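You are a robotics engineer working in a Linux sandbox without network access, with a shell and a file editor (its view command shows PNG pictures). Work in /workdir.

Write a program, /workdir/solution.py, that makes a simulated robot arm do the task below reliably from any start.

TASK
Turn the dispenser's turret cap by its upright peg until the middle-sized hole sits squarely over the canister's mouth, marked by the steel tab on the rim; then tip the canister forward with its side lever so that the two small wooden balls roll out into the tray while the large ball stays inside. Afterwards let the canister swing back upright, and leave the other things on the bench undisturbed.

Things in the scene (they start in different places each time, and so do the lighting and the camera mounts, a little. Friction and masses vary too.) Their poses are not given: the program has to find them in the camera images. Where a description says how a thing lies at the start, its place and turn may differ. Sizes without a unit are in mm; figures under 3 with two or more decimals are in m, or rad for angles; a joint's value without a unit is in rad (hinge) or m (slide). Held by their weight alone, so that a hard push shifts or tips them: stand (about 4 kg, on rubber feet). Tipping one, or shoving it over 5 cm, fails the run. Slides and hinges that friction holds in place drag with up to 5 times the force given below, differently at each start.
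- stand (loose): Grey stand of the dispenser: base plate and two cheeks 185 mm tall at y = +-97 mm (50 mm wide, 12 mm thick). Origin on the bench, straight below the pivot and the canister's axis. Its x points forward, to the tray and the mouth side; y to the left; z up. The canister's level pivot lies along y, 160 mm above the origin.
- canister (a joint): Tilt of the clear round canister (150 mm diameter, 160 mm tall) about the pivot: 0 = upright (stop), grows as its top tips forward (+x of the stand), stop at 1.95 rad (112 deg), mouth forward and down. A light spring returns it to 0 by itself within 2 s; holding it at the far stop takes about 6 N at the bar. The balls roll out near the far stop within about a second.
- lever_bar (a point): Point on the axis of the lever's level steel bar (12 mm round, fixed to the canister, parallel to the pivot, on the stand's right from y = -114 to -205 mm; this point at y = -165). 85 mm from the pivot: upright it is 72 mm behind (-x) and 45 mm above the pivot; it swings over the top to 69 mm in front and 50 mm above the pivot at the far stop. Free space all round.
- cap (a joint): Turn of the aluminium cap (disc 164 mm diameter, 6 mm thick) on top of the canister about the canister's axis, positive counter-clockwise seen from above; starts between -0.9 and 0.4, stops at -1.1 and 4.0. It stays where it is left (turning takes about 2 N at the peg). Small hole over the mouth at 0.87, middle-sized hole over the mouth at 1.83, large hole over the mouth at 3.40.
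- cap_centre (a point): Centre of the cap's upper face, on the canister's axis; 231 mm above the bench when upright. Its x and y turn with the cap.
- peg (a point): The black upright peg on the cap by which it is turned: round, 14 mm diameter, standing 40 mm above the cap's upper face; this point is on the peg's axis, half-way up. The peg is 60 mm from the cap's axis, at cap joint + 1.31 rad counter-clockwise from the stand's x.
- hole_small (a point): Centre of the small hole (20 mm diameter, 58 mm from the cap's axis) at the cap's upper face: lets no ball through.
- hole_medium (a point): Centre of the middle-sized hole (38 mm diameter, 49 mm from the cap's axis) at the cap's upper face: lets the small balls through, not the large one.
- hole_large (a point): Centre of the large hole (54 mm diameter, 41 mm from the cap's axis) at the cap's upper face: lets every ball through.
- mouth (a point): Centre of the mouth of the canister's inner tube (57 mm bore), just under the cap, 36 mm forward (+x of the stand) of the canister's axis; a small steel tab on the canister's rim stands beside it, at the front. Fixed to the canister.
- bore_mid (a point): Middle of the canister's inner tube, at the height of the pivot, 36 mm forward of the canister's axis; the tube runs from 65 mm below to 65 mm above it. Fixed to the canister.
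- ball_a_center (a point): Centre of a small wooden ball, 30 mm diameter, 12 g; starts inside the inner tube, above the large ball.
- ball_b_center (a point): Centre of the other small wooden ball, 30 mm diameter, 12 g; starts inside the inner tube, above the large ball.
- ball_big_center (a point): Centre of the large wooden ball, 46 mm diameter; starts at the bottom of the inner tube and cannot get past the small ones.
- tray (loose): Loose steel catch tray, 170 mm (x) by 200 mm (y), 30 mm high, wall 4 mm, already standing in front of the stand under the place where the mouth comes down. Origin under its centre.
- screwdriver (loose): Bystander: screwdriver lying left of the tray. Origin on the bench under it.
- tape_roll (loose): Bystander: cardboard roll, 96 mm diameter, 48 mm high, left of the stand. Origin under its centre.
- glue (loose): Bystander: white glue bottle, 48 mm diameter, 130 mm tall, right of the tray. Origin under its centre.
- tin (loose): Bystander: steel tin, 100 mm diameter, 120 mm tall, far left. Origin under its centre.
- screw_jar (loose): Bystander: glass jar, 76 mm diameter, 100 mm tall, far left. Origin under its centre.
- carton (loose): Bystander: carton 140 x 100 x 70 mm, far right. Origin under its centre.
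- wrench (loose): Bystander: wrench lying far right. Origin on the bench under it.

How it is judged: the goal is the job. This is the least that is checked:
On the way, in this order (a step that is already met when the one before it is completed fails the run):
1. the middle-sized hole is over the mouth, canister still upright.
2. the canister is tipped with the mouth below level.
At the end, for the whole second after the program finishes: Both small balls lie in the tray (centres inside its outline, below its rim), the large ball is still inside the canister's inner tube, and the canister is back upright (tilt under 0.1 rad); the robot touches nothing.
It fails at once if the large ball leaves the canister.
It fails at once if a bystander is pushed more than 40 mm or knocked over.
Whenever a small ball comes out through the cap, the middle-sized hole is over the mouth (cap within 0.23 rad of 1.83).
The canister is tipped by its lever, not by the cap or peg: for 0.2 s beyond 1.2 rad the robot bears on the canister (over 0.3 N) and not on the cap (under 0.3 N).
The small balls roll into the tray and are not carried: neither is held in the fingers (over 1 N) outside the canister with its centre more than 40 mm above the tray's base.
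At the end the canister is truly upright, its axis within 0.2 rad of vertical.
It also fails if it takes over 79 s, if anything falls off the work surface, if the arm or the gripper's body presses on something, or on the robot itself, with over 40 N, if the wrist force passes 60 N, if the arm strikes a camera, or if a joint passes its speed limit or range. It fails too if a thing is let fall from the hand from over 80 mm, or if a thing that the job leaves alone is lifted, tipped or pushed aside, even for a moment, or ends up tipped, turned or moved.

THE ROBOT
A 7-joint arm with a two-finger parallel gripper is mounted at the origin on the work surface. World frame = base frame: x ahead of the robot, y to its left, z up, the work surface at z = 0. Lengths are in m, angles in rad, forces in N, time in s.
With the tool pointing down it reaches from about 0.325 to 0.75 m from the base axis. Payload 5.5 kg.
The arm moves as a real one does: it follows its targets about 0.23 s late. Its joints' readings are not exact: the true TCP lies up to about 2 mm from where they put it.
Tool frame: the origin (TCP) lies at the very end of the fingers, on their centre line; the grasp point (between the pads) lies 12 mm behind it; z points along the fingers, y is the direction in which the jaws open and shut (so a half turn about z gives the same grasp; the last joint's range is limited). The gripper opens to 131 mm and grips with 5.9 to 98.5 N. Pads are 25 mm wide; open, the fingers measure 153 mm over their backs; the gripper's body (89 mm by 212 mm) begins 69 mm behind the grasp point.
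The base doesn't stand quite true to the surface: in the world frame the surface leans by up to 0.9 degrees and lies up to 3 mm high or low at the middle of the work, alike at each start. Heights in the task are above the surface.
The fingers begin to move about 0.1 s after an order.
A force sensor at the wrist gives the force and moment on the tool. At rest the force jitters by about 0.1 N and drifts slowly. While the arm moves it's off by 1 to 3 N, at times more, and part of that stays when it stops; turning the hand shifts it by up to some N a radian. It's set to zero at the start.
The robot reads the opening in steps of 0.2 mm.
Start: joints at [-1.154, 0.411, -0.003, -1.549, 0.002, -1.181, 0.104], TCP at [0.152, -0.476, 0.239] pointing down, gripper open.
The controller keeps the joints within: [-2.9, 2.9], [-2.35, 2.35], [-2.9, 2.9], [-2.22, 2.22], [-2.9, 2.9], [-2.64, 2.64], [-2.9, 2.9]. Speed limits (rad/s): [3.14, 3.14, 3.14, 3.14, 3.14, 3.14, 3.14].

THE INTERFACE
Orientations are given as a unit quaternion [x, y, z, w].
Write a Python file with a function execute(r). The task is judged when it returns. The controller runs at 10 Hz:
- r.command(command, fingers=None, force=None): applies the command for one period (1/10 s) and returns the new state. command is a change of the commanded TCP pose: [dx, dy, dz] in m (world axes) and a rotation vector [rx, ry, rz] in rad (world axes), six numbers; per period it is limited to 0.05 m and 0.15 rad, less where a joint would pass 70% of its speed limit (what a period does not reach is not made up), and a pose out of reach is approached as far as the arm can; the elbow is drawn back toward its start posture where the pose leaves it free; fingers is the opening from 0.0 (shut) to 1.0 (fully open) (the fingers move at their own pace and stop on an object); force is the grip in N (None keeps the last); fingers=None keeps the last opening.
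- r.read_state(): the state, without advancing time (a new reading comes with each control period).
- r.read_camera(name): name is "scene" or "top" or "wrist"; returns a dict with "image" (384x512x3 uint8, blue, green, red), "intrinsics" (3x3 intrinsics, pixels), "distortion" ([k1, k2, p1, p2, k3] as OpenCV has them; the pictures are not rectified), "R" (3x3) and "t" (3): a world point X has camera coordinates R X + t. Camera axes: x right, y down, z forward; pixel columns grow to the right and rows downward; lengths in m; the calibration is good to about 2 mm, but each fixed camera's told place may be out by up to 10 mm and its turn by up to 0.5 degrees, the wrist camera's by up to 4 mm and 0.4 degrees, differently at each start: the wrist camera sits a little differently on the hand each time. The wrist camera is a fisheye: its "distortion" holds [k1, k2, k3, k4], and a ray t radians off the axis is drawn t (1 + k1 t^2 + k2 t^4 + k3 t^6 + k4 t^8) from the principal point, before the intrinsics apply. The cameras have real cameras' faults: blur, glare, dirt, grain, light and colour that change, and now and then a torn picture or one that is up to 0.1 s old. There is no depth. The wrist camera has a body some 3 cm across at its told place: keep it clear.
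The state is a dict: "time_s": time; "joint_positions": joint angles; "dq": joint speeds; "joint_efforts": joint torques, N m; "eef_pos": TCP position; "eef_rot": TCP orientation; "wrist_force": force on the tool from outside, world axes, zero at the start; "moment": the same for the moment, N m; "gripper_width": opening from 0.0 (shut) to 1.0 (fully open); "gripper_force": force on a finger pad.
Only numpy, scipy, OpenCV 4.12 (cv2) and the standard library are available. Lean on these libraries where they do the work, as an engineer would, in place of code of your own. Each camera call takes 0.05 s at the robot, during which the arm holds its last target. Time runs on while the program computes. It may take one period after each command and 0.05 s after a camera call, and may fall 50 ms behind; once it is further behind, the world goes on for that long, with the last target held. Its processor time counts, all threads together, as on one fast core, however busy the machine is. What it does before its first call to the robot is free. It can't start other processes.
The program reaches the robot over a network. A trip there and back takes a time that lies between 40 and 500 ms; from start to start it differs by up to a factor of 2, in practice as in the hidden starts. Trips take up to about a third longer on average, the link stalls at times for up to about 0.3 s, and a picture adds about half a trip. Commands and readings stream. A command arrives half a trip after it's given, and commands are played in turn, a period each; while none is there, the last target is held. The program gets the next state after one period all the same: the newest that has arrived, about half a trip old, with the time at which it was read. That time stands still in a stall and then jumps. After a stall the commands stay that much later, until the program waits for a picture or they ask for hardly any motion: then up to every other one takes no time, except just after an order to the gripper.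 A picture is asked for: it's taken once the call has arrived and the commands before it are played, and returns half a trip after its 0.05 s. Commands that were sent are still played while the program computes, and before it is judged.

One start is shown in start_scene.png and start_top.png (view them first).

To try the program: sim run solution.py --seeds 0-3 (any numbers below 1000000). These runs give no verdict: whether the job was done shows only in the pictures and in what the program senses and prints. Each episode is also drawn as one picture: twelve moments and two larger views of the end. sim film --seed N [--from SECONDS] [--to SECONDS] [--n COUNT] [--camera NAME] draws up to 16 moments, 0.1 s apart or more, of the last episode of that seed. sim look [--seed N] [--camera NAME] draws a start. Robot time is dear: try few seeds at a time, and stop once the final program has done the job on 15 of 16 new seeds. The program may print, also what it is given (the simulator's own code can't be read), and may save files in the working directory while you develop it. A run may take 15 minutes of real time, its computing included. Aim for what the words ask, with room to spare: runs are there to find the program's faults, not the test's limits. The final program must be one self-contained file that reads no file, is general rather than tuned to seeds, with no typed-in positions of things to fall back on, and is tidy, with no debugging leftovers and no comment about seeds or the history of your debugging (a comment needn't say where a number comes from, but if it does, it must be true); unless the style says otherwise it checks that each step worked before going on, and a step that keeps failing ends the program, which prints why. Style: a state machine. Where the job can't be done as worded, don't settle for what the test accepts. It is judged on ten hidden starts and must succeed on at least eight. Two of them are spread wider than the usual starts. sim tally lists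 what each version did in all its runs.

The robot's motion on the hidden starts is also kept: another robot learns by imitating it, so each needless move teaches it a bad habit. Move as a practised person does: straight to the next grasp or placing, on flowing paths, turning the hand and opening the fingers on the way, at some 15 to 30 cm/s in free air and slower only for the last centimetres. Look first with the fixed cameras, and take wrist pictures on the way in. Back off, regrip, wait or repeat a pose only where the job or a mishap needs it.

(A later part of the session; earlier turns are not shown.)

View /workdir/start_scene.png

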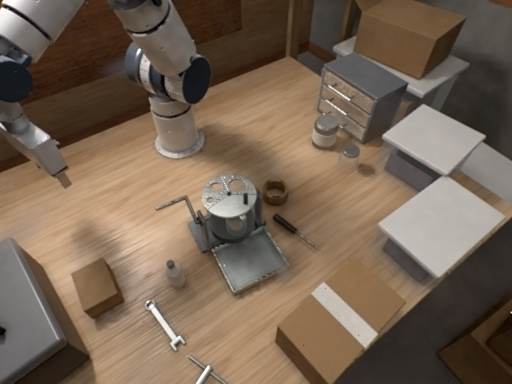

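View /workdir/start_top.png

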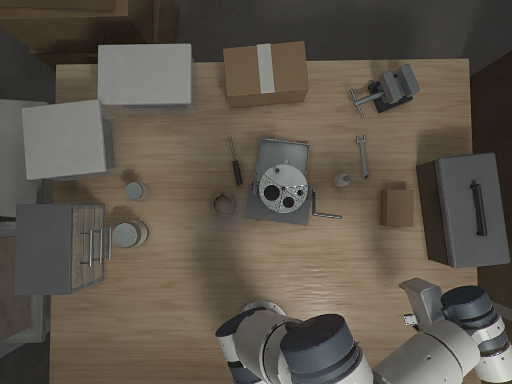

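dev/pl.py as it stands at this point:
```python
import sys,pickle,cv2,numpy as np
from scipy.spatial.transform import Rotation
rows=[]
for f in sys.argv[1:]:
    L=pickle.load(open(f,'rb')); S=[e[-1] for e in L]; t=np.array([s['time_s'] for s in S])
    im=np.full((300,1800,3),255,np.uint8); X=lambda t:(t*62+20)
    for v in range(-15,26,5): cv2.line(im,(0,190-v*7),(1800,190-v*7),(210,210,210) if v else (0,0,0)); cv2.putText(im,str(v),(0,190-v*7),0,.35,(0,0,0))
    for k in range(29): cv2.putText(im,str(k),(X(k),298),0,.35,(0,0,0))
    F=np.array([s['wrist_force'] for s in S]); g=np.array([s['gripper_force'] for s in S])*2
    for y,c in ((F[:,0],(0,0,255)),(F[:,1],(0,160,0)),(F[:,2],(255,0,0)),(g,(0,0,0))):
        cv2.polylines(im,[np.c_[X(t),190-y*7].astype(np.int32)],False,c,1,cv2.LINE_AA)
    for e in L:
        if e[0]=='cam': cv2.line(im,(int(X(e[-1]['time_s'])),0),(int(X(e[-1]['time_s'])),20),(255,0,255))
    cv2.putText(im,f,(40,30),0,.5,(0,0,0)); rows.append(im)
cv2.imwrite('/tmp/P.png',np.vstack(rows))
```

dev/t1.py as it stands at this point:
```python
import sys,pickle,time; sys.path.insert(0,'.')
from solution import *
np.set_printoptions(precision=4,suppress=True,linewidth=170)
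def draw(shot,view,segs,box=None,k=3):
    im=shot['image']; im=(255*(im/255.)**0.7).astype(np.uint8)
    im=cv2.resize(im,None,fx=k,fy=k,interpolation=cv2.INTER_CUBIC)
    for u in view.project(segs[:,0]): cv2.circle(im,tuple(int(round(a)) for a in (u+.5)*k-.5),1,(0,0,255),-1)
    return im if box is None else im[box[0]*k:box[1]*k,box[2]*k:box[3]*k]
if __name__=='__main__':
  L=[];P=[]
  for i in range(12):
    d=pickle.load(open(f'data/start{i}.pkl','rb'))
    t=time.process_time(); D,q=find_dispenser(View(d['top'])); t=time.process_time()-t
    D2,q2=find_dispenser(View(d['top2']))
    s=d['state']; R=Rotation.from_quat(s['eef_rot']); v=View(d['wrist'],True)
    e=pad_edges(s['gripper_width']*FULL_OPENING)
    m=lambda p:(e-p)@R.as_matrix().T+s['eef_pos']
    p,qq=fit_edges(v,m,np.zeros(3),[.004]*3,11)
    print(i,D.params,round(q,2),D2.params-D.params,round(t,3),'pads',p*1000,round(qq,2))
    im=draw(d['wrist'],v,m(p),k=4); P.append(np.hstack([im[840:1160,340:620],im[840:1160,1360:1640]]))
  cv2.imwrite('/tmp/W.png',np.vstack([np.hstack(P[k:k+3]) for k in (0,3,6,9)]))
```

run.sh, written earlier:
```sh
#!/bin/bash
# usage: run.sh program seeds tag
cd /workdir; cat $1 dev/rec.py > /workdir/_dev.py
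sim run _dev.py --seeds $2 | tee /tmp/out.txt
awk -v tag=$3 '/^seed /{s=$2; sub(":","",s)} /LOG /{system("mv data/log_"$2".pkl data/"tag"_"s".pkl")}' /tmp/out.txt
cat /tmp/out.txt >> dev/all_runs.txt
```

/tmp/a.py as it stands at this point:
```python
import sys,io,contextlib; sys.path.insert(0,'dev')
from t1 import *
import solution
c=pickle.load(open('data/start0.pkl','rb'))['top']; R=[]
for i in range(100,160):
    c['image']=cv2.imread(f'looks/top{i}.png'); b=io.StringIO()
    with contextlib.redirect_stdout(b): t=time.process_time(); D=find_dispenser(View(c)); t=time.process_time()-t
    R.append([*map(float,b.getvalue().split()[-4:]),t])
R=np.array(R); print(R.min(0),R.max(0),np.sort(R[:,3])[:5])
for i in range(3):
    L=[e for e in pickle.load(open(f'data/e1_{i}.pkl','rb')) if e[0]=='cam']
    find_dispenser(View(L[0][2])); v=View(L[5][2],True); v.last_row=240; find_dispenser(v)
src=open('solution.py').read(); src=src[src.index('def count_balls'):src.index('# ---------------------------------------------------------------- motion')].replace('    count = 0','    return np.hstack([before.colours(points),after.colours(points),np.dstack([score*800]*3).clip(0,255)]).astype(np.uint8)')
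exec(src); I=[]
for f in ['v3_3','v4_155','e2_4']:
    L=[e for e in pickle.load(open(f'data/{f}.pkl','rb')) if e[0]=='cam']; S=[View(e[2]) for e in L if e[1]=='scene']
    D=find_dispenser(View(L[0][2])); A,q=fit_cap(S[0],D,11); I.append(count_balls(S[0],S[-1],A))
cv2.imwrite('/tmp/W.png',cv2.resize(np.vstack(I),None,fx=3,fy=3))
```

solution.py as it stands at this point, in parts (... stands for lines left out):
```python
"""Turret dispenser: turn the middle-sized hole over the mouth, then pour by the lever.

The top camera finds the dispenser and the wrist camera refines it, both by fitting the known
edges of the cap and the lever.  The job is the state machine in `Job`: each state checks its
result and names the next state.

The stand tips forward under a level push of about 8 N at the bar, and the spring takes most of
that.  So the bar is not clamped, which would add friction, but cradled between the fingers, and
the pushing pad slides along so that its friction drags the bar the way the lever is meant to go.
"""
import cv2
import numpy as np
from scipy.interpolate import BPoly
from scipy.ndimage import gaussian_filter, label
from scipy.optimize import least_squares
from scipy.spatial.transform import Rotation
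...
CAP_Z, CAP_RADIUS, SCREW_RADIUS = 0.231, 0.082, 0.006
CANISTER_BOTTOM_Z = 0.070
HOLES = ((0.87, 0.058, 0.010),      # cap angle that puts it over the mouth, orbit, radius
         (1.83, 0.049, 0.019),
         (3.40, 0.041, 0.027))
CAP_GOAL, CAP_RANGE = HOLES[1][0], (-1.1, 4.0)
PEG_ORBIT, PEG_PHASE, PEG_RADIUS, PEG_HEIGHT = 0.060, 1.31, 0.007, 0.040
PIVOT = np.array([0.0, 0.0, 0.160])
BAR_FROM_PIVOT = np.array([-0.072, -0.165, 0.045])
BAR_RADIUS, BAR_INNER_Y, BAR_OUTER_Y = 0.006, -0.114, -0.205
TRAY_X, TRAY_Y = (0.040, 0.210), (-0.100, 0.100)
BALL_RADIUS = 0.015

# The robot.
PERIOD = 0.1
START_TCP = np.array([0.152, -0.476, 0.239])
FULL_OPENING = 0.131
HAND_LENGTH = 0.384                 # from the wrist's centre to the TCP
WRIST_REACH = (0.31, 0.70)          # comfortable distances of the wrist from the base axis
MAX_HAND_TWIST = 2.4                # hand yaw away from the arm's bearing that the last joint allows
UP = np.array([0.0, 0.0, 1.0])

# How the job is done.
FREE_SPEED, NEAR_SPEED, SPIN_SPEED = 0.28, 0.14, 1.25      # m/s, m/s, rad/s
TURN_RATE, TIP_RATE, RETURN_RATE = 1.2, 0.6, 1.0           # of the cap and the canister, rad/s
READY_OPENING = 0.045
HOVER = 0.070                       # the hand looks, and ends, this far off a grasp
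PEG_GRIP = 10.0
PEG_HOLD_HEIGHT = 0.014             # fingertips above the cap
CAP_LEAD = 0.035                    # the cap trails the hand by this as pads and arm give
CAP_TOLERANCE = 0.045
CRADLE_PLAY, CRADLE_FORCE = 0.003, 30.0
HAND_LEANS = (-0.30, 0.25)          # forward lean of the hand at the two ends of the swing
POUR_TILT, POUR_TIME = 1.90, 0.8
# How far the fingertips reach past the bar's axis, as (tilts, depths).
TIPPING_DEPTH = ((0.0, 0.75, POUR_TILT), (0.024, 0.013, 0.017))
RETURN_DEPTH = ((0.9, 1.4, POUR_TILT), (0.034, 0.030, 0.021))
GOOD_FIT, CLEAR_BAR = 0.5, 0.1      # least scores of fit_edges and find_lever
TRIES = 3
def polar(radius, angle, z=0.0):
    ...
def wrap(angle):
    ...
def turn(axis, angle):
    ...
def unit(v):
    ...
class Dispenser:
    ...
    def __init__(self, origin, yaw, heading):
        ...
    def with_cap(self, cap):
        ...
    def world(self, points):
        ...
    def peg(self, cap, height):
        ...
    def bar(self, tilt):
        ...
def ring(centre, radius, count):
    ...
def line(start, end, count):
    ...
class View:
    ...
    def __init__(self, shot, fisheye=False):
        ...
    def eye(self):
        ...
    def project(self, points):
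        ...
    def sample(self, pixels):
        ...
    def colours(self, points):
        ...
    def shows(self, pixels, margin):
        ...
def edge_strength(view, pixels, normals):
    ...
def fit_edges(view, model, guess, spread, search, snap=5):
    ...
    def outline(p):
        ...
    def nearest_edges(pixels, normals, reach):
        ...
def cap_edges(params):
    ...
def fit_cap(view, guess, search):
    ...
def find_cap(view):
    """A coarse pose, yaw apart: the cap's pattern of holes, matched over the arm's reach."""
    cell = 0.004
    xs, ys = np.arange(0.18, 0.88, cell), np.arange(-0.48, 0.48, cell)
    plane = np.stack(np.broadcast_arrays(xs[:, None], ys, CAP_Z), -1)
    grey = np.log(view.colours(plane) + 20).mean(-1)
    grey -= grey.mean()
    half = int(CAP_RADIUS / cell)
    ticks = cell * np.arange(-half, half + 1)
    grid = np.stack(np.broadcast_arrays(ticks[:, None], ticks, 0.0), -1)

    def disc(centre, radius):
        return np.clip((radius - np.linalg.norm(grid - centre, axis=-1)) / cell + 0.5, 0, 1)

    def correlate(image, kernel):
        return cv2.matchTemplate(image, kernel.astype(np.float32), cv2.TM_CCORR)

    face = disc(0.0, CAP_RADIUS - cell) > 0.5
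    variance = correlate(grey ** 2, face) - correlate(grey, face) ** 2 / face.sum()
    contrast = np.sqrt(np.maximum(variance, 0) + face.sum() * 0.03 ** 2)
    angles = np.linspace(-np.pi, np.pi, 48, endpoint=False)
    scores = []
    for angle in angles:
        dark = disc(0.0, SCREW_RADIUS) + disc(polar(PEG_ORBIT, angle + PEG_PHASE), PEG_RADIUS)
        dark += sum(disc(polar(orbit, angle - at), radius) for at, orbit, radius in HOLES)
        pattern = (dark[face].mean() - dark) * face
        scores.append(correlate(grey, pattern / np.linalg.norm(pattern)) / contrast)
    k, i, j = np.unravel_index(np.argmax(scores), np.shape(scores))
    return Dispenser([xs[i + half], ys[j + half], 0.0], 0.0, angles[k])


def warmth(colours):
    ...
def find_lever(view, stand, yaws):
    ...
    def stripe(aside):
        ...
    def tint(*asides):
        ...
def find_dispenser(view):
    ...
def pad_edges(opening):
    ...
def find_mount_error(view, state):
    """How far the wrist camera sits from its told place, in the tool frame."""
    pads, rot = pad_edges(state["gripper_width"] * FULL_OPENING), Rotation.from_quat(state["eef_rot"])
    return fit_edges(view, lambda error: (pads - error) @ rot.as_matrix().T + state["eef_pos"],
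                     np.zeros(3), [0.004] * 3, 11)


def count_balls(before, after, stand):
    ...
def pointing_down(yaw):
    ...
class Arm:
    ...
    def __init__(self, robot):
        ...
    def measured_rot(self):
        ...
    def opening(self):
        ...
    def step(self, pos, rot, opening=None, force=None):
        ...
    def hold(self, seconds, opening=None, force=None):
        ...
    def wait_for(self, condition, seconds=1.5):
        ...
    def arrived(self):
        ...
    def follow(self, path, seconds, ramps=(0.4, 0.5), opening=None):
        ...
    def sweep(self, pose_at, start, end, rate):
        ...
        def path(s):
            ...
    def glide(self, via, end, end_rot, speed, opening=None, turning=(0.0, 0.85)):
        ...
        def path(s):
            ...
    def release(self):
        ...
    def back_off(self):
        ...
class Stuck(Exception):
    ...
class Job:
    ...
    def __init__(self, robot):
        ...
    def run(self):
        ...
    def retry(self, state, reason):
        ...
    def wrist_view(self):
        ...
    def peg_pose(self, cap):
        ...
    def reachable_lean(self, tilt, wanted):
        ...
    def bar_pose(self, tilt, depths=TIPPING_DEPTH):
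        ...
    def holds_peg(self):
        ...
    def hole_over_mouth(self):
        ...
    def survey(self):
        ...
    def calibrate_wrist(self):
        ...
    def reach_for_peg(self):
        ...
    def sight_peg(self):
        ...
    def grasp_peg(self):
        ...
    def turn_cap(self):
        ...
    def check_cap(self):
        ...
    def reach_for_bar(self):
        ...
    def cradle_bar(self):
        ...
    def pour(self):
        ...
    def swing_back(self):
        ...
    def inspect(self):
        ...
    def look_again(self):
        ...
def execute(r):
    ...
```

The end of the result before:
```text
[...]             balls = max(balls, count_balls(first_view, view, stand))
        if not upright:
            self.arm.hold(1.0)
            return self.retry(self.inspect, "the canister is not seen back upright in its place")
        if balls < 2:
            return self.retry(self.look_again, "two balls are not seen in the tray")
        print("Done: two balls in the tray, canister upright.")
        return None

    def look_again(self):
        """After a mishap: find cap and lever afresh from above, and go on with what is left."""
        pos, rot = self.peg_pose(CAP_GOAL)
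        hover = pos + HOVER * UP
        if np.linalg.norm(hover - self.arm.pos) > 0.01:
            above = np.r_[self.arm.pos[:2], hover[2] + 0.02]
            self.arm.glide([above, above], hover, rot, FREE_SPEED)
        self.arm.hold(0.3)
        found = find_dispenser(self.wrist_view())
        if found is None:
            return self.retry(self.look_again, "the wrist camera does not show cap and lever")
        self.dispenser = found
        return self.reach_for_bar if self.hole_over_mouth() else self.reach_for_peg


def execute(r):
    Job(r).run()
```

```bash
cd /workdir; python3 - <<'E'
s=open('solution.py').read()
def rep(a,b):
    global s
    assert a in s,a
    s=s.replace(a,b)
rep('''The stand tips forward under a level push of about 8 N at the bar, and the spring takes most of
that.  So the bar is not clamped, which would add friction, but cradled between the fingers, and
the pushing pad slides along so that its friction drags the bar the way the lever is meant to go.''','''The stand tips forward under a level push of about 8 N at the bar, and working the lever takes
about 5 N.  So the bar is not clamped, which would add friction, but cradled between the fingers,
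and the pushing pad slides along it so that its friction drags the bar along the lever's arc.''')
rep('TRAY_X, TRAY_Y = (0.040, 0.210), (-0.100, 0.100)','TRAY_X, TRAY_Y = (0.040, 0.210), (-0.100, 0.100)    # where poured balls are looked for')
rep('START_TCP = np.array([0.152, -0.476, 0.239])',"START_TCP = np.array([0.152, -0.476, 0.239])        # the controller's first target")
rep('MAX_HAND_TWIST = 2.4                # hand yaw away from the arm\'s bearing that the last joint allows','MAX_HAND_TWIST = 2.4                # hand yaw off the arm\'s bearing; the last joint limits it')
rep('''    pads, rot = pad_edges(state["gripper_width"] * FULL_OPENING), Rotation.from_quat(state["eef_rot"])
''','''    pads = pad_edges(state["gripper_width"] * FULL_OPENING)
    rot = Rotation.from_quat(state["eef_rot"])
''')
rep('"""A coarse pose, yaw apart: the','"""A coarse pose without the yaw: the')
open('solution.py','w').write(s)
open('dev/e3.py','w').write(s+'''
_n={'turn':0,'count':0}
_cb=count_balls
def count_balls(*a):
    _n['count']+=1
    return 0 if _n['count']<=2 else _cb(*a)
_tc=Job.turn_cap
def turn_cap(self):
    _n['turn']+=1
    if _n['turn']==1:
        self.arm.sweep(self.peg_pose,self.dispenser.cap,1.2,TURN_RATE); self.arm.hold(.5,0.04)
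        self.arm.sweep(self.peg_pose,1.2,1.3,TURN_RATE)
        self.dispenser=self.dispenser.with_cap(CAP_GOAL); return self.check_cap
    if _n['turn']==2:
        e=0.11*np.sign(self.dispenser.yaw)
        self.arm.sweep(self.peg_pose,self.dispenser.cap,CAP_GOAL+CAP_LEAD+e,TURN_RATE); self.arm.hold(.3)
        self.dispenser,self.lead=self.dispenser.with_cap(CAP_GOAL),CAP_LEAD; return self.check_cap
    return _tc(self)
Job.turn_cap=turn_cap
''')
E
dev/run.sh dev/e3.py 6,8 e3 | grep -v spot; python3 dev/pl.py data/e3_*.pkl
```

```text
seed 6: ran (28.32 s, 0.22 s of it while the program computed)
  peaks (forces smoothed over 0.04 s; joint_speed as a share of its limit): {'wrist_N': 22.99, 'joint_speed': 0.61}
  printed:
    survey 0.0 [-0.7  4.  -6.3]
       find [ 0.5028  0.0077 -0.    ] -0.148 0.264 0.96 0.27
    calibrate_wrist 0.0 [-0.7  4.  -6.3]
       mount [-0.1 -2.2  3.4] 1.0
    reach_for_peg 0.0 [-0.7  4.  -6.3]
    sight_peg 3.4 [-29.7 -44.   12.3]
       fit [ 0.5048  0.0113 -0.0035] 0.267 0.98
    grasp_peg 3.6 [-11.7 -16.8   7.6]
    turn_cap 5.3 [ 0.1 -0.3  0.3]
    check_cap 7.7 [2.6 1.7 1. ]
    Trying again: lost track of the cap while turning it.
    look_again 8.7 [ -0.1  -0.4 -23.5]
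       find [ 0.5036  0.0115 -0.003 ] -0.142 1.076 0.97 0.36
    reach_for_peg 10.0 [0.5 0.7 0.9]
    sight_peg 11.5 [-3.2 -3.2  6.8]
       fit [ 0.5041  0.0116 -0.003 ] 1.077 0.93
    grasp_peg 11.7 [ 0.6 -0.4  3.3]
    turn_cap 13.3 [ 0.3 -0.1  0.3]
    check_cap 14.6 [ 1.6  6.6 -1.4]
       check [ 0.5039  0.0114 -0.003 ] -0.004 1.696 0.89 0.45
    Trying again: the hole is not squarely over the mouth.
    turn_cap 14.6 [ 1.6  6.6 -1.4]
    check_cap 15.9 [ 0.5  3.7 -1.5]
       check [ 0.5038  0.0113 -0.0032] -0.006 1.837 0.86 0.47
    reach_for_bar 15.9 [ 0.5  3.7 -1.5]
    cradle_bar 18.5 [-2.1  2.7 25.8]
    pour 18.8 [-0.4 -0.8  4. ]
    swing_back 23.3 [-1.1  0.4  0.8]
    inspect 26.6 [  8.9  -0.4 -35.1]
       end top [ 0.1 -0.1 -0. ] 1.862 0.84 0
       end scene [ 0.5  0.1 -0. ] 1.856 0.94 2
    Done: two balls in the tray, canister upright.
    LOG c528d8
seed 8: ran (29.67 s, 0.21 s of it while the program computed)
  peaks (forces smoothed over 0.04 s; joint_speed as a share of its limit): {'wrist_N': 19.59, 'joint_speed': 0.57}
  printed:
    survey 0.0 [-0.7  4.  -6.3]
       find [ 0.5769  0.0563 -0.    ] 0.063 -0.248 0.99 0.28
    calibrate_wrist 0.0 [-0.7  4.  -6.3]
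       mount [0.7 0.3 1.1] 0.97
    reach_for_peg 0.0 [-0.7  4.  -6.3]
    sight_peg 3.8 [-38.5 -50.1  12.6]
       fit [ 0.5769  0.0641 -0.004 ] -0.248 0.99
    grasp_peg 4.0 [-16.5 -20.6   7.9]
    turn_cap 5.7 [ 0.3 -0.4  0.5]
    check_cap 8.6 [1.6 2.1 0.9]
    Trying again: lost track of the cap while turning it.
    look_again 9.6 [  0.7  -0.3 -24.4]
       find [ 0.577   0.0632 -0.0036] 0.058 1.12 0.98 0.37
    reach_for_peg 10.9 [0.5 1.4 1.5]
    sight_peg 12.6 [-0.7 -1.2  4.4]
       fit [ 0.5766  0.0636 -0.0036] 1.12 0.97
    grasp_peg 12.8 [ 1.3 -0.2  2.3]
    turn_cap 14.3 [ 0.2 -0.   0.4]
    check_cap 15.8 [-0.3  2.4 -1.9]
       check [ 0.5767  0.0636 -0.0031] 0.0 1.942 0.94 0.34
    Trying again: the hole is not squarely over the mouth.
    turn_cap 15.8 [-0.3  2.4 -1.9]
    check_cap 17.1 [ 0.1 -2.  -1.4]
       check [ 0.5768  0.0638 -0.003 ] 0.0 1.823 0.95 0.48
    reach_for_bar 17.1 [ 0.1 -2.  -1.4]
    cradle_bar 19.7 [-2.3  2.1 24.5]
    pour 20.0 [-0.6 -1.4  3.2]
    swing_back 24.5 [-0.1 -0.3  2.1]
    inspect 27.8 [ 11.5   1.2 -44. ]
       end top [ 0.6  0.  -0. ] 1.806 0.83 0
       end scene [-0.3  1.2 -0. ] 1.812 0.64 2
    Done: two balls in the tray, canister upright.
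    LOG 9fed49
seed 6 drawn, picture: /workdir/pics/film_33_6.png
seed 8 drawn, picture: /workdir/pics/film_33_8.png
2 run
```

```bash
cd /workdir; cp solution.py dev/debug_version.py; grep -v '#DBG' dev/debug_version.py > solution.py; cat solution.py - > dev/e4.py <<'E'

_n={'count':0}
_cb=count_balls
def count_balls(*a):
    _n['count']+=1
    return 0 if _n['count']<=2 else _cb(*a)
E
dev/run.sh dev/e4.py 11 e4; python3 dev/pl.py data/e4_11.pkl data/e3_*.pkl; awk 'length>100' solution.py; python3 -m pyflakes solution.py 2>&1 | head
```

View /tmp/P.png

```text
seed 11: ran (33.96 s, 0.26 s of it while the program computed)
  peaks (forces smoothed over 0.04 s; joint_speed as a share of its limit): {'wrist_N': 19.85, 'joint_speed': 0.57}
  printed:
    Trying again: two balls are not seen in the tray.
    Done: two balls in the tray, canister upright.
    LOG be859a
seed 11 drawn, picture: /workdir/pics/film_34_11.png
1 run
```

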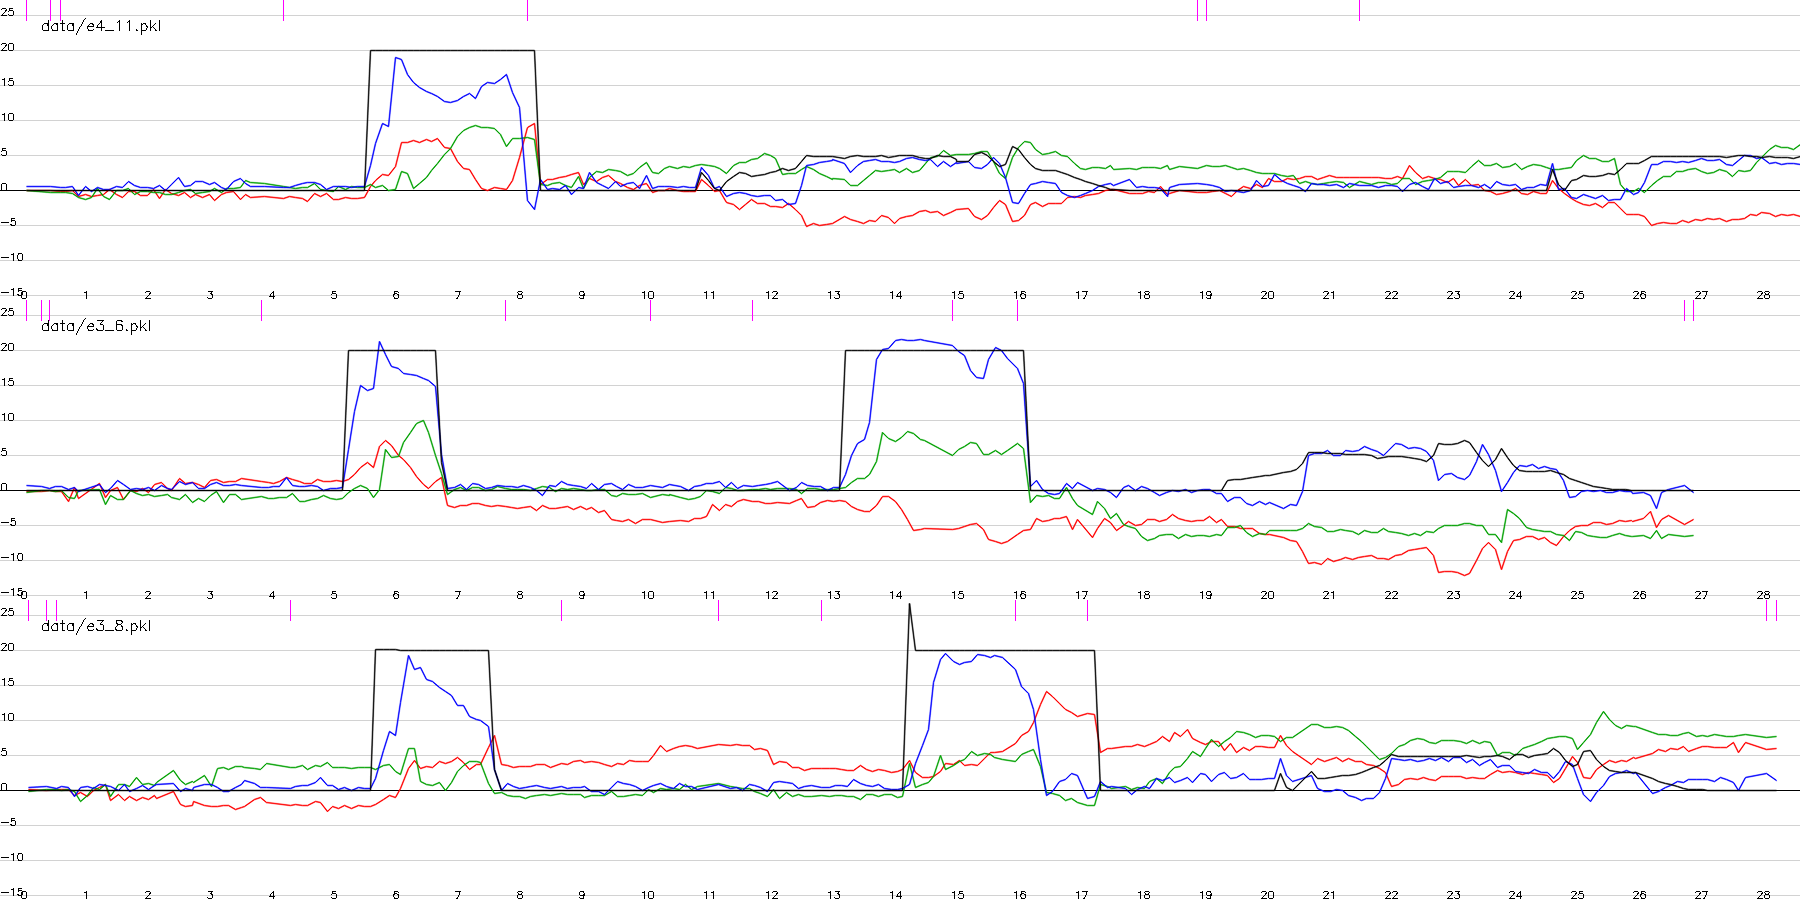

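```bash
cd /workdir; sed -i 's/CRADLE_PLAY, CRADLE_FORCE = 0.003, 30.0/CRADLE_PLAY, CRADLE_FORCE = 0.004, 30.0/' solution.py; sim run solution.py --seeds 7000-7007 | tee dev/final_a.txt
```

```text
seed 7000: ran (20.37 s, 0.09 s of it while the program computed)
  peaks (forces smoothed over 0.04 s; joint_speed as a share of its limit): {'wrist_N': 21.65, 'joint_speed': 0.41}
  printed:
    Done: two balls in the tray, canister upright.
seed 7001: ran (20.86 s, 0.12 s of it while the program computed)
  peaks (forces smoothed over 0.04 s; joint_speed as a share of its limit): {'wrist_N': 18.89, 'joint_speed': 0.57}
  printed:
    Done: two balls in the tray, canister upright.
seed 7002: ran (20.71 s, 0.09 s of it while the program computed)
  peaks (forces smoothed over 0.04 s; joint_speed as a share of its limit): {'wrist_N': 21.53, 'joint_speed': 0.55}
  printed:
    Done: two balls in the tray, canister upright.
seed 7003: ran (20.17 s, 0.09 s of it while the program computed)
  peaks (forces smoothed over 0.04 s; joint_speed as a share of its limit): {'wrist_N': 23.63, 'joint_speed': 0.67}
  printed:
    Done: two balls in the tray, canister upright.
seed 7004: ran (19.94 s, 0.08 s of it while the program computed)
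  peaks (forces smoothed over 0.04 s; joint_speed as a share of its limit): {'wrist_N': 23.12, 'joint_speed': 0.58}
  printed:
    Done: two balls in the tray, canister upright.
seed 7005: ran (19.8 s, 0.09 s of it while the program computed)
  peaks (forces smoothed over 0.04 s; joint_speed as a share of its limit): {'wrist_N': 20.72, 'joint_speed': 0.62}
  printed:
    Done: two balls in the tray, canister upright.
seed 7006: ran (21.17 s)
  peaks (forces smoothed over 0.04 s; joint_speed as a share of its limit): {'wrist_N': 23.06, 'joint_speed': 0.6}
  printed:
    Done: two balls in the tray, canister upright.
seed 7007: ran (21.33 s, 0.08 s of it while the program computed)
  peaks (forces smoothed over 0.04 s; joint_speed as a share of its limit): {'wrist_N': 22.86, 'joint_speed': 0.63}
  printed:
    Done: two balls in the tray, canister upright.
seed 7000 drawn, picture: /workdir/pics/film_42_7000.png
seed 7001 drawn, picture: /workdir/pics/film_42_7001.png
seed 7002 drawn, picture: /workdir/pics/film_42_7002.png
seed 7003 drawn, picture: /workdir/pics/film_42_7003.png
seed 7004 drawn, picture: /workdir/pics/film_42_7004.png
seed 7005 drawn, picture: /workdir/pics/film_42_7005.png
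seed 7006 drawn, picture: /workdir/pics/film_42_7006.png
seed 7007 drawn, picture: /workdir/pics/film_42_7007.png
8 run
```

```bash
cd /workdir; sim run solution.py --seeds 7008-7015 | tee dev/final_b.txt; cat > /tmp/a.py <<'E'
import cv2,glob,numpy as np
E=[];M=[]
for s in range(7000,7016):
    im=cv2.imread(glob.glob(f'pics/film_*_{s}.png')[0])
    top=cv2.resize(im[675+110:675+310,600+200:600+400],(250,250),interpolation=cv2.INTER_CUBIC); wr=cv2.resize(im[675:675+250,180:480],(250,250))
    E.append(np.hstack([top,wr]))
    M.append(np.hstack([cv2.resize(im[y+60:y+185,x+90:x+215],(250,250),interpolation=cv2.INTER_CUBIC) for x,y in ((900,225),(0,450))]))
g=lambda L:np.vstack([np.hstack(L[k:k+4]) for k in range(0,16,4)])
cv2.imwrite('/tmp/E.png',g(E)); cv2.imwrite('/tmp/M.png',g(M))
E
python3 /tmp/a.py; sim tally
```

View /tmp/E.png

View /tmp/M.png

```text
seed 7008: ran (21.02 s, 0.09 s of it while the program computed)
  peaks (forces smoothed over 0.04 s; joint_speed as a share of its limit): {'wrist_N': 17.7, 'joint_speed': 0.47}
  printed:
    Done: two balls in the tray, canister upright.
seed 7009: ran (20.74 s, 0.07 s of it while the program computed)
  peaks (forces smoothed over 0.04 s; joint_speed as a share of its limit): {'wrist_N': 20.36, 'joint_speed': 0.49}
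  printed:
    Done: two balls in the tray, canister upright.
seed 7010: ran (19.62 s)
  peaks (forces smoothed over 0.04 s; joint_speed as a share of its limit): {'wrist_N': 19.54, 'joint_speed': 0.58}
  printed:
    Done: two balls in the tray, canister upright.
seed 7011: ran (20.24 s, 0.12 s of it while the program computed)
  peaks (forces smoothed over 0.04 s; joint_speed as a share of its limit): {'wrist_N': 20.81, 'joint_speed': 0.57}
  printed:
    Done: two balls in the tray, canister upright.
seed 7012: ran (21.09 s, 0.09 s of it while the program computed)
  peaks (forces smoothed over 0.04 s; joint_speed as a share of its limit): {'wrist_N': 20.43, 'joint_speed': 0.54}
  printed:
    Done: two balls in the tray, canister upright.
seed 7013: ran (21.07 s, 0.08 s of it while the program computed)
  peaks (forces smoothed over 0.04 s; joint_speed as a share of its limit): {'wrist_N': 18.88, 'joint_speed': 0.66}
  printed:
    Done: two balls in the tray, canister upright.
seed 7014: ran (20.96 s, 0.17 s of it while the program computed)
  peaks (forces smoothed over 0.04 s; joint_speed as a share of its limit): {'wrist_N': 20.65, 'joint_speed': 0.61}
  printed:
    Done: two balls in the tray, canister upright.
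seed 7015: ran (20.79 s, 0.05 s of it while the program computed)
  peaks (forces smoothed over 0.04 s; joint_speed as a share of its limit): {'wrist_N': 20.93, 'joint_speed': 0.51}
  printed:
    Done: two balls in the tray, canister upright.
seed 7008 drawn, picture: /workdir/pics/film_50_7008.png
seed 7009 drawn, picture: /workdir/pics/film_50_7009.png
seed 7010 drawn, picture: /workdir/pics/film_50_7010.png
seed 7011 drawn, picture: /workdir/pics/film_50_7011.png
seed 7012 drawn, picture: /workdir/pics/film_50_7012.png
seed 7013 drawn, picture: /workdir/pics/film_50_7013.png
seed 7014 drawn, picture: /workdir/pics/film_50_7014.png
seed 7015 drawn, picture: /workdir/pics/film_50_7015.png
8 run
version 1, cap0.py: 12 runs, on seeds 0-11; peak wrist force 1 N, highest fall 0 mm, largest shift of a thing to be left alone 0 mm
version 2, _dev.py: 3 runs, on seeds 0-2; peak wrist force 2 N, highest fall 0 mm, largest shift of a thing to be left alone 0 mm
version 3, _dev.py: 2 runs, on seeds 1-2; peak wrist force 26 N, highest fall 0 mm, largest shift of a thing to be left alone 0 mm
version 4, _dev.py: 1 runs, on seeds 1; peak wrist force 22 N, highest fall 34 mm, largest shift of a thing to be left alone 0 mm
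version 5, _dev.py: 3 runs, on seeds 0,4,10; peak wrist force 24 N, highest fall 58 mm, largest shift of a thing to be left alone 0 mm
version 6, _dev.py: 4 runs, on seeds 3,5,7,9; peak wrist force 22 N, highest fall 67 mm, largest shift of a thing to be left alone 0 mm
version 7, _dev.py: 6 runs, on seeds 120,130,135-136,152,155; peak wrist force 23 N, highest fall 85 mm, largest shift of a thing to be left alone 0 mm
version 8, _dev.py: 2 runs, on seeds 6,8; peak wrist force 23 N, highest fall 48 mm, largest shift of a thing to be left alone 0 mm
version 9, _dev.py: 1 runs, on seeds 11; peak wrist force 20 N, highest fall 30 mm, largest shift of a thing to be left alone 0 mm
version 10, solution.py as it stands: 16 runs, on seeds 7000-7015; peak wrist force 24 N, highest fall 87 mm, largest shift of a thing to be left alone 0 mm
```

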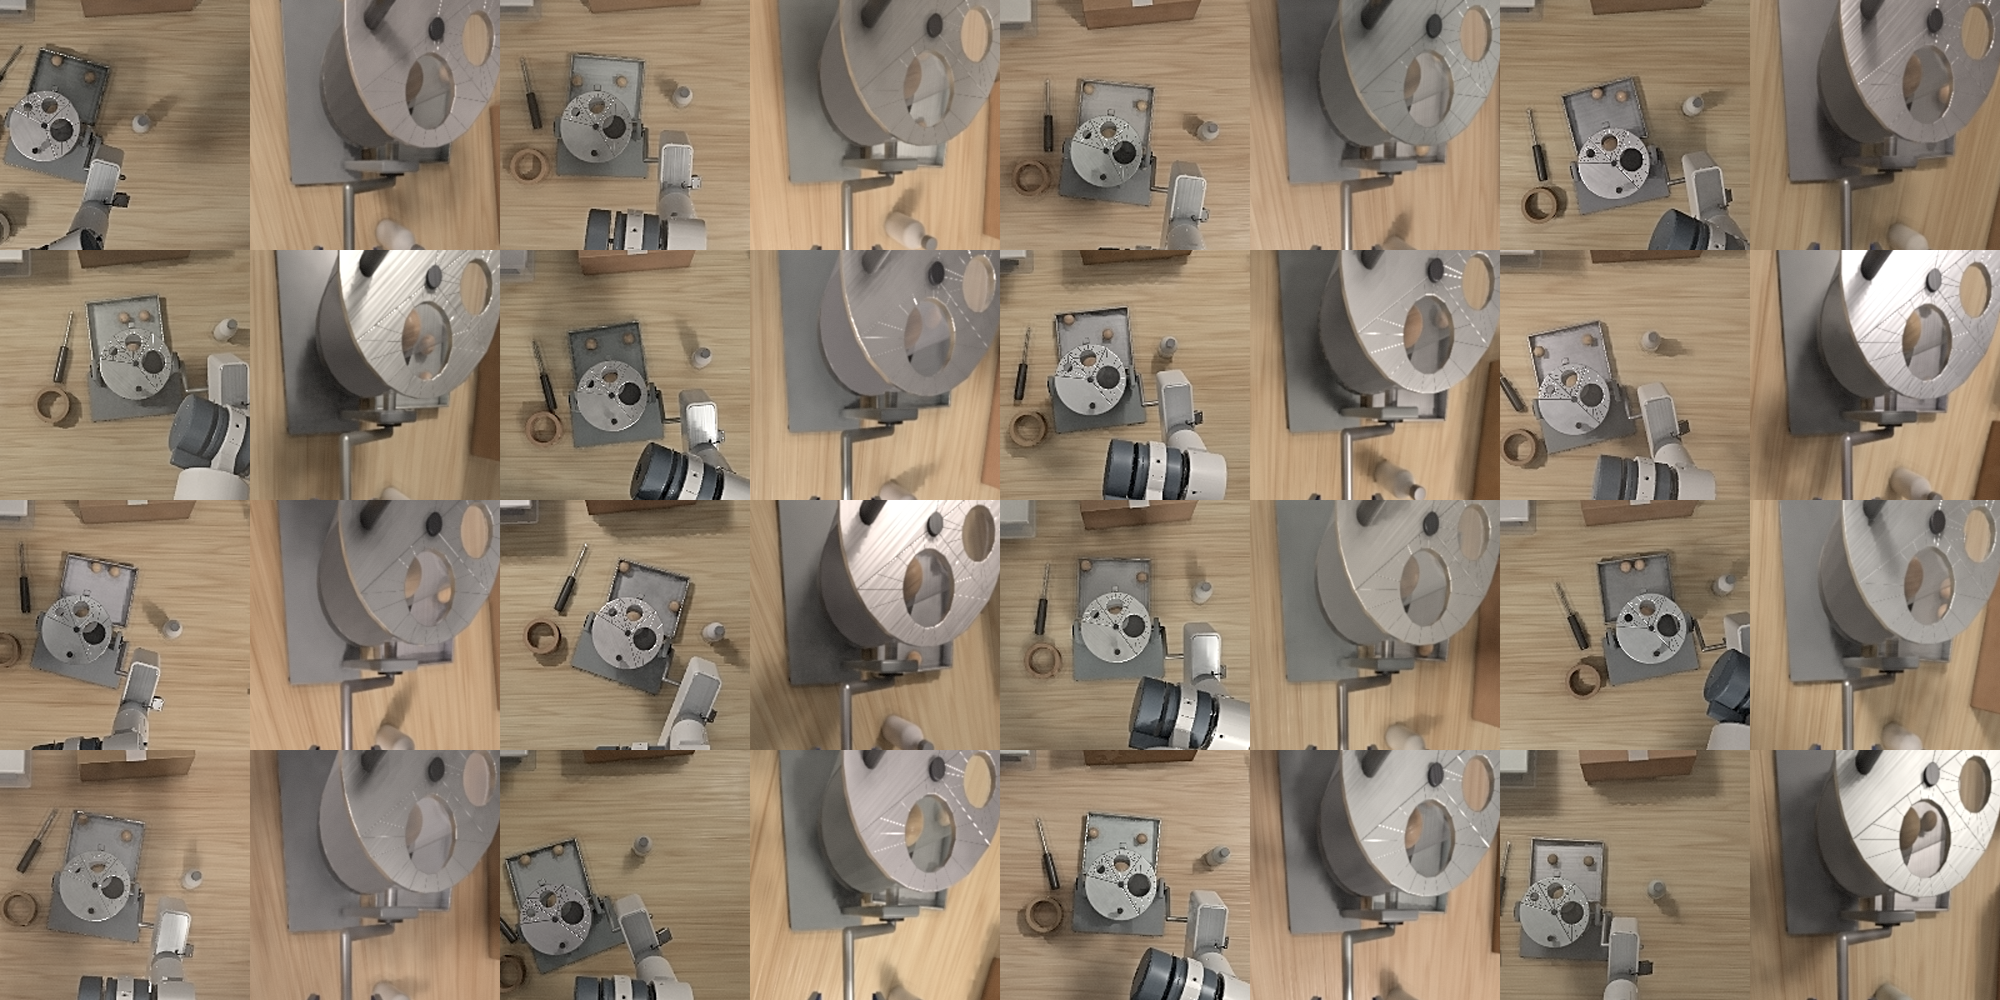

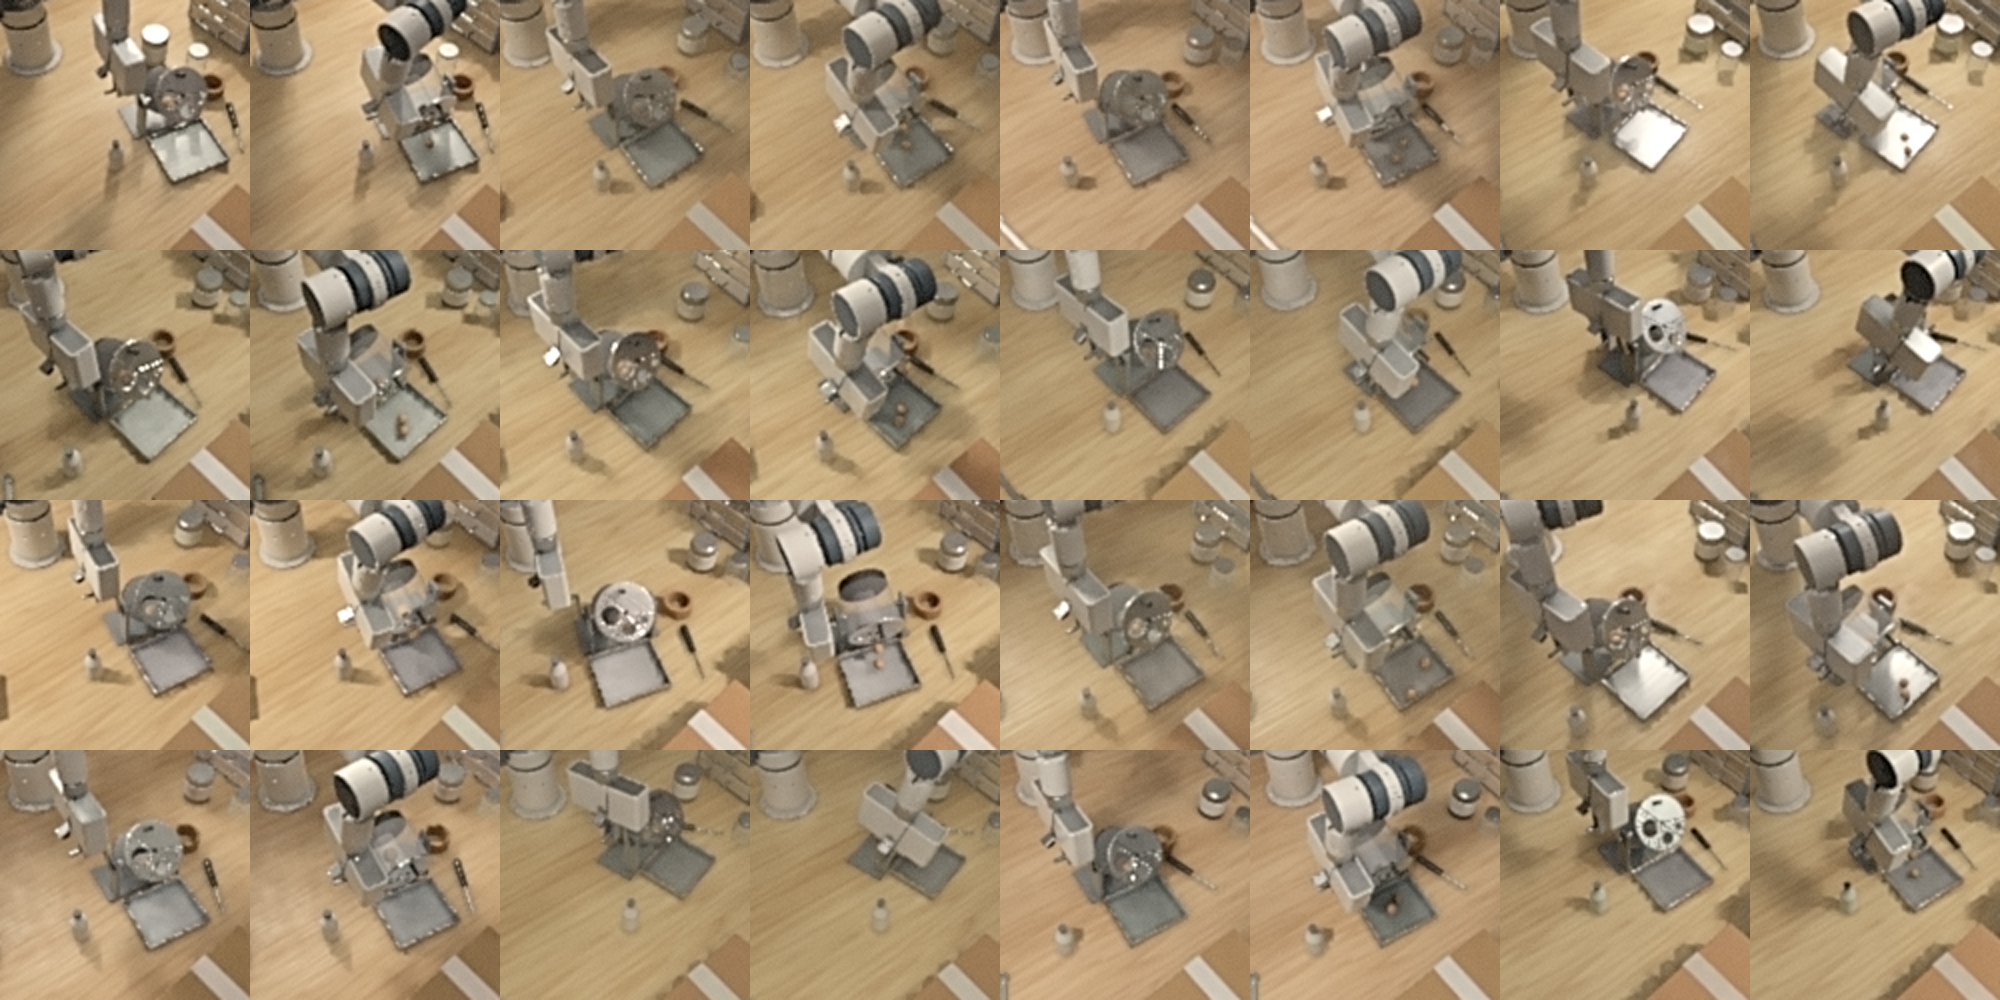

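```bash
cd /workdir; cat > /tmp/a.py <<'E'
import sys,subprocess,io,contextlib; sys.path.insert(0,'dev')
from t1 import *
rows=[]
for s in (120,130,135,136,152,155):
    A=pickle.load(open(f'data/v4_{s}.pkl','rb')); L=[e for e in A if e[0]=='cam']
    D=find_dispenser(View(L[0][2])); v=View(L[4][2],True); v.last_row=245
    me,_=find_mount_error(View(L[2][2],True),L[2][3]); v.t=v.t-v.R@Rotation.from_quat(L[4][3]['eef_rot']).apply(me)
    F,_=fit_cap(v,D.with_cap(1.83),30); F,_=find_lever(v,F,F.yaw+np.arange(-.1,.1,.002))
    T=[];th=[];ts=np.linspace(0,2.1,421); B=F.bar(ts)
    for e in A:
        st=e[-1]
        if st['time_s']<11: continue
        R=Rotation.from_quat(st['eef_rot']); y=(B-st['eef_pos'])@R.apply([0,1,0])+.0015
        T.append(st['time_s']); th.append(ts[np.abs(y).argmin()])
    T=np.array(T);th=np.array(th); t0=round(T[np.argmax(th>1.42)],1)
    p=subprocess.run(f'sim film --seed {s} --from {t0} --to {t0+1.1:.1f} --n 12 --camera wrist',shell=True,capture_output=True,text=True).stdout.split()[-1]
    im=cv2.imread(p); r=[]
    for k in range(12):
        c=im[k//4*225:k//4*225+110,k%4*300+70:k%4*300+235].copy(); cv2.putText(c,f'{np.interp(t0+.1*k,T,th):.2f}',(100,104),0,.5,(0,0,255),2); r.append(c)
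    rows.append(np.hstack(r)); print(s,t0,th.max())
cv2.imwrite('/tmp/W.png',np.vstack(rows))
E
python3 /tmp/a.py
```

View /tmp/W.png

```text
120 13.0 1.93
130 14.2 1.92
135 13.6 1.935
136 13.8 1.915
152 13.4 1.9000000000000001
155 14.1 1.85
```

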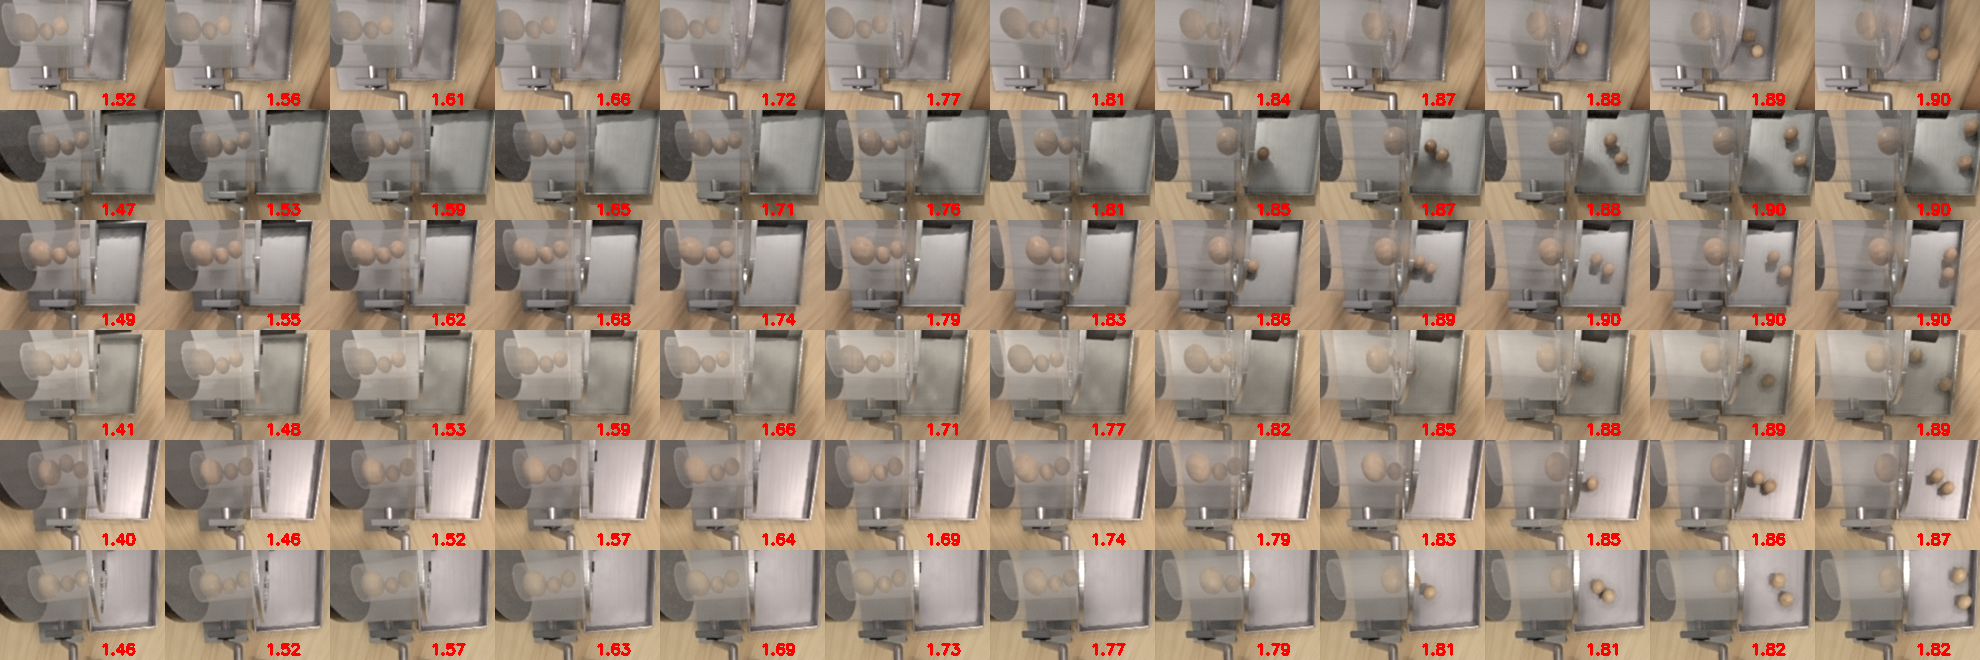

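```bash
cd /workdir; rm -f _dev.py cap0.py; grep -nE 'DBG|seed|open\(|pickle' solution.py; grep -n 'print(' solution.py; wc -l solution.py; sim tally | tail -1
```

```text
432:            print(f"Stopped in {state.__name__}: {reason}.")
438:        print(f"Trying again: {reason}.")
586:        print("Done: two balls in the tray, canister upright.")
605 solution.py
version 10, solution.py as it stands: 16 runs, on seeds 7000-7015; peak wrist force 24 N, highest fall 87 mm, largest shift of a thing to be left alone 0 mm
```

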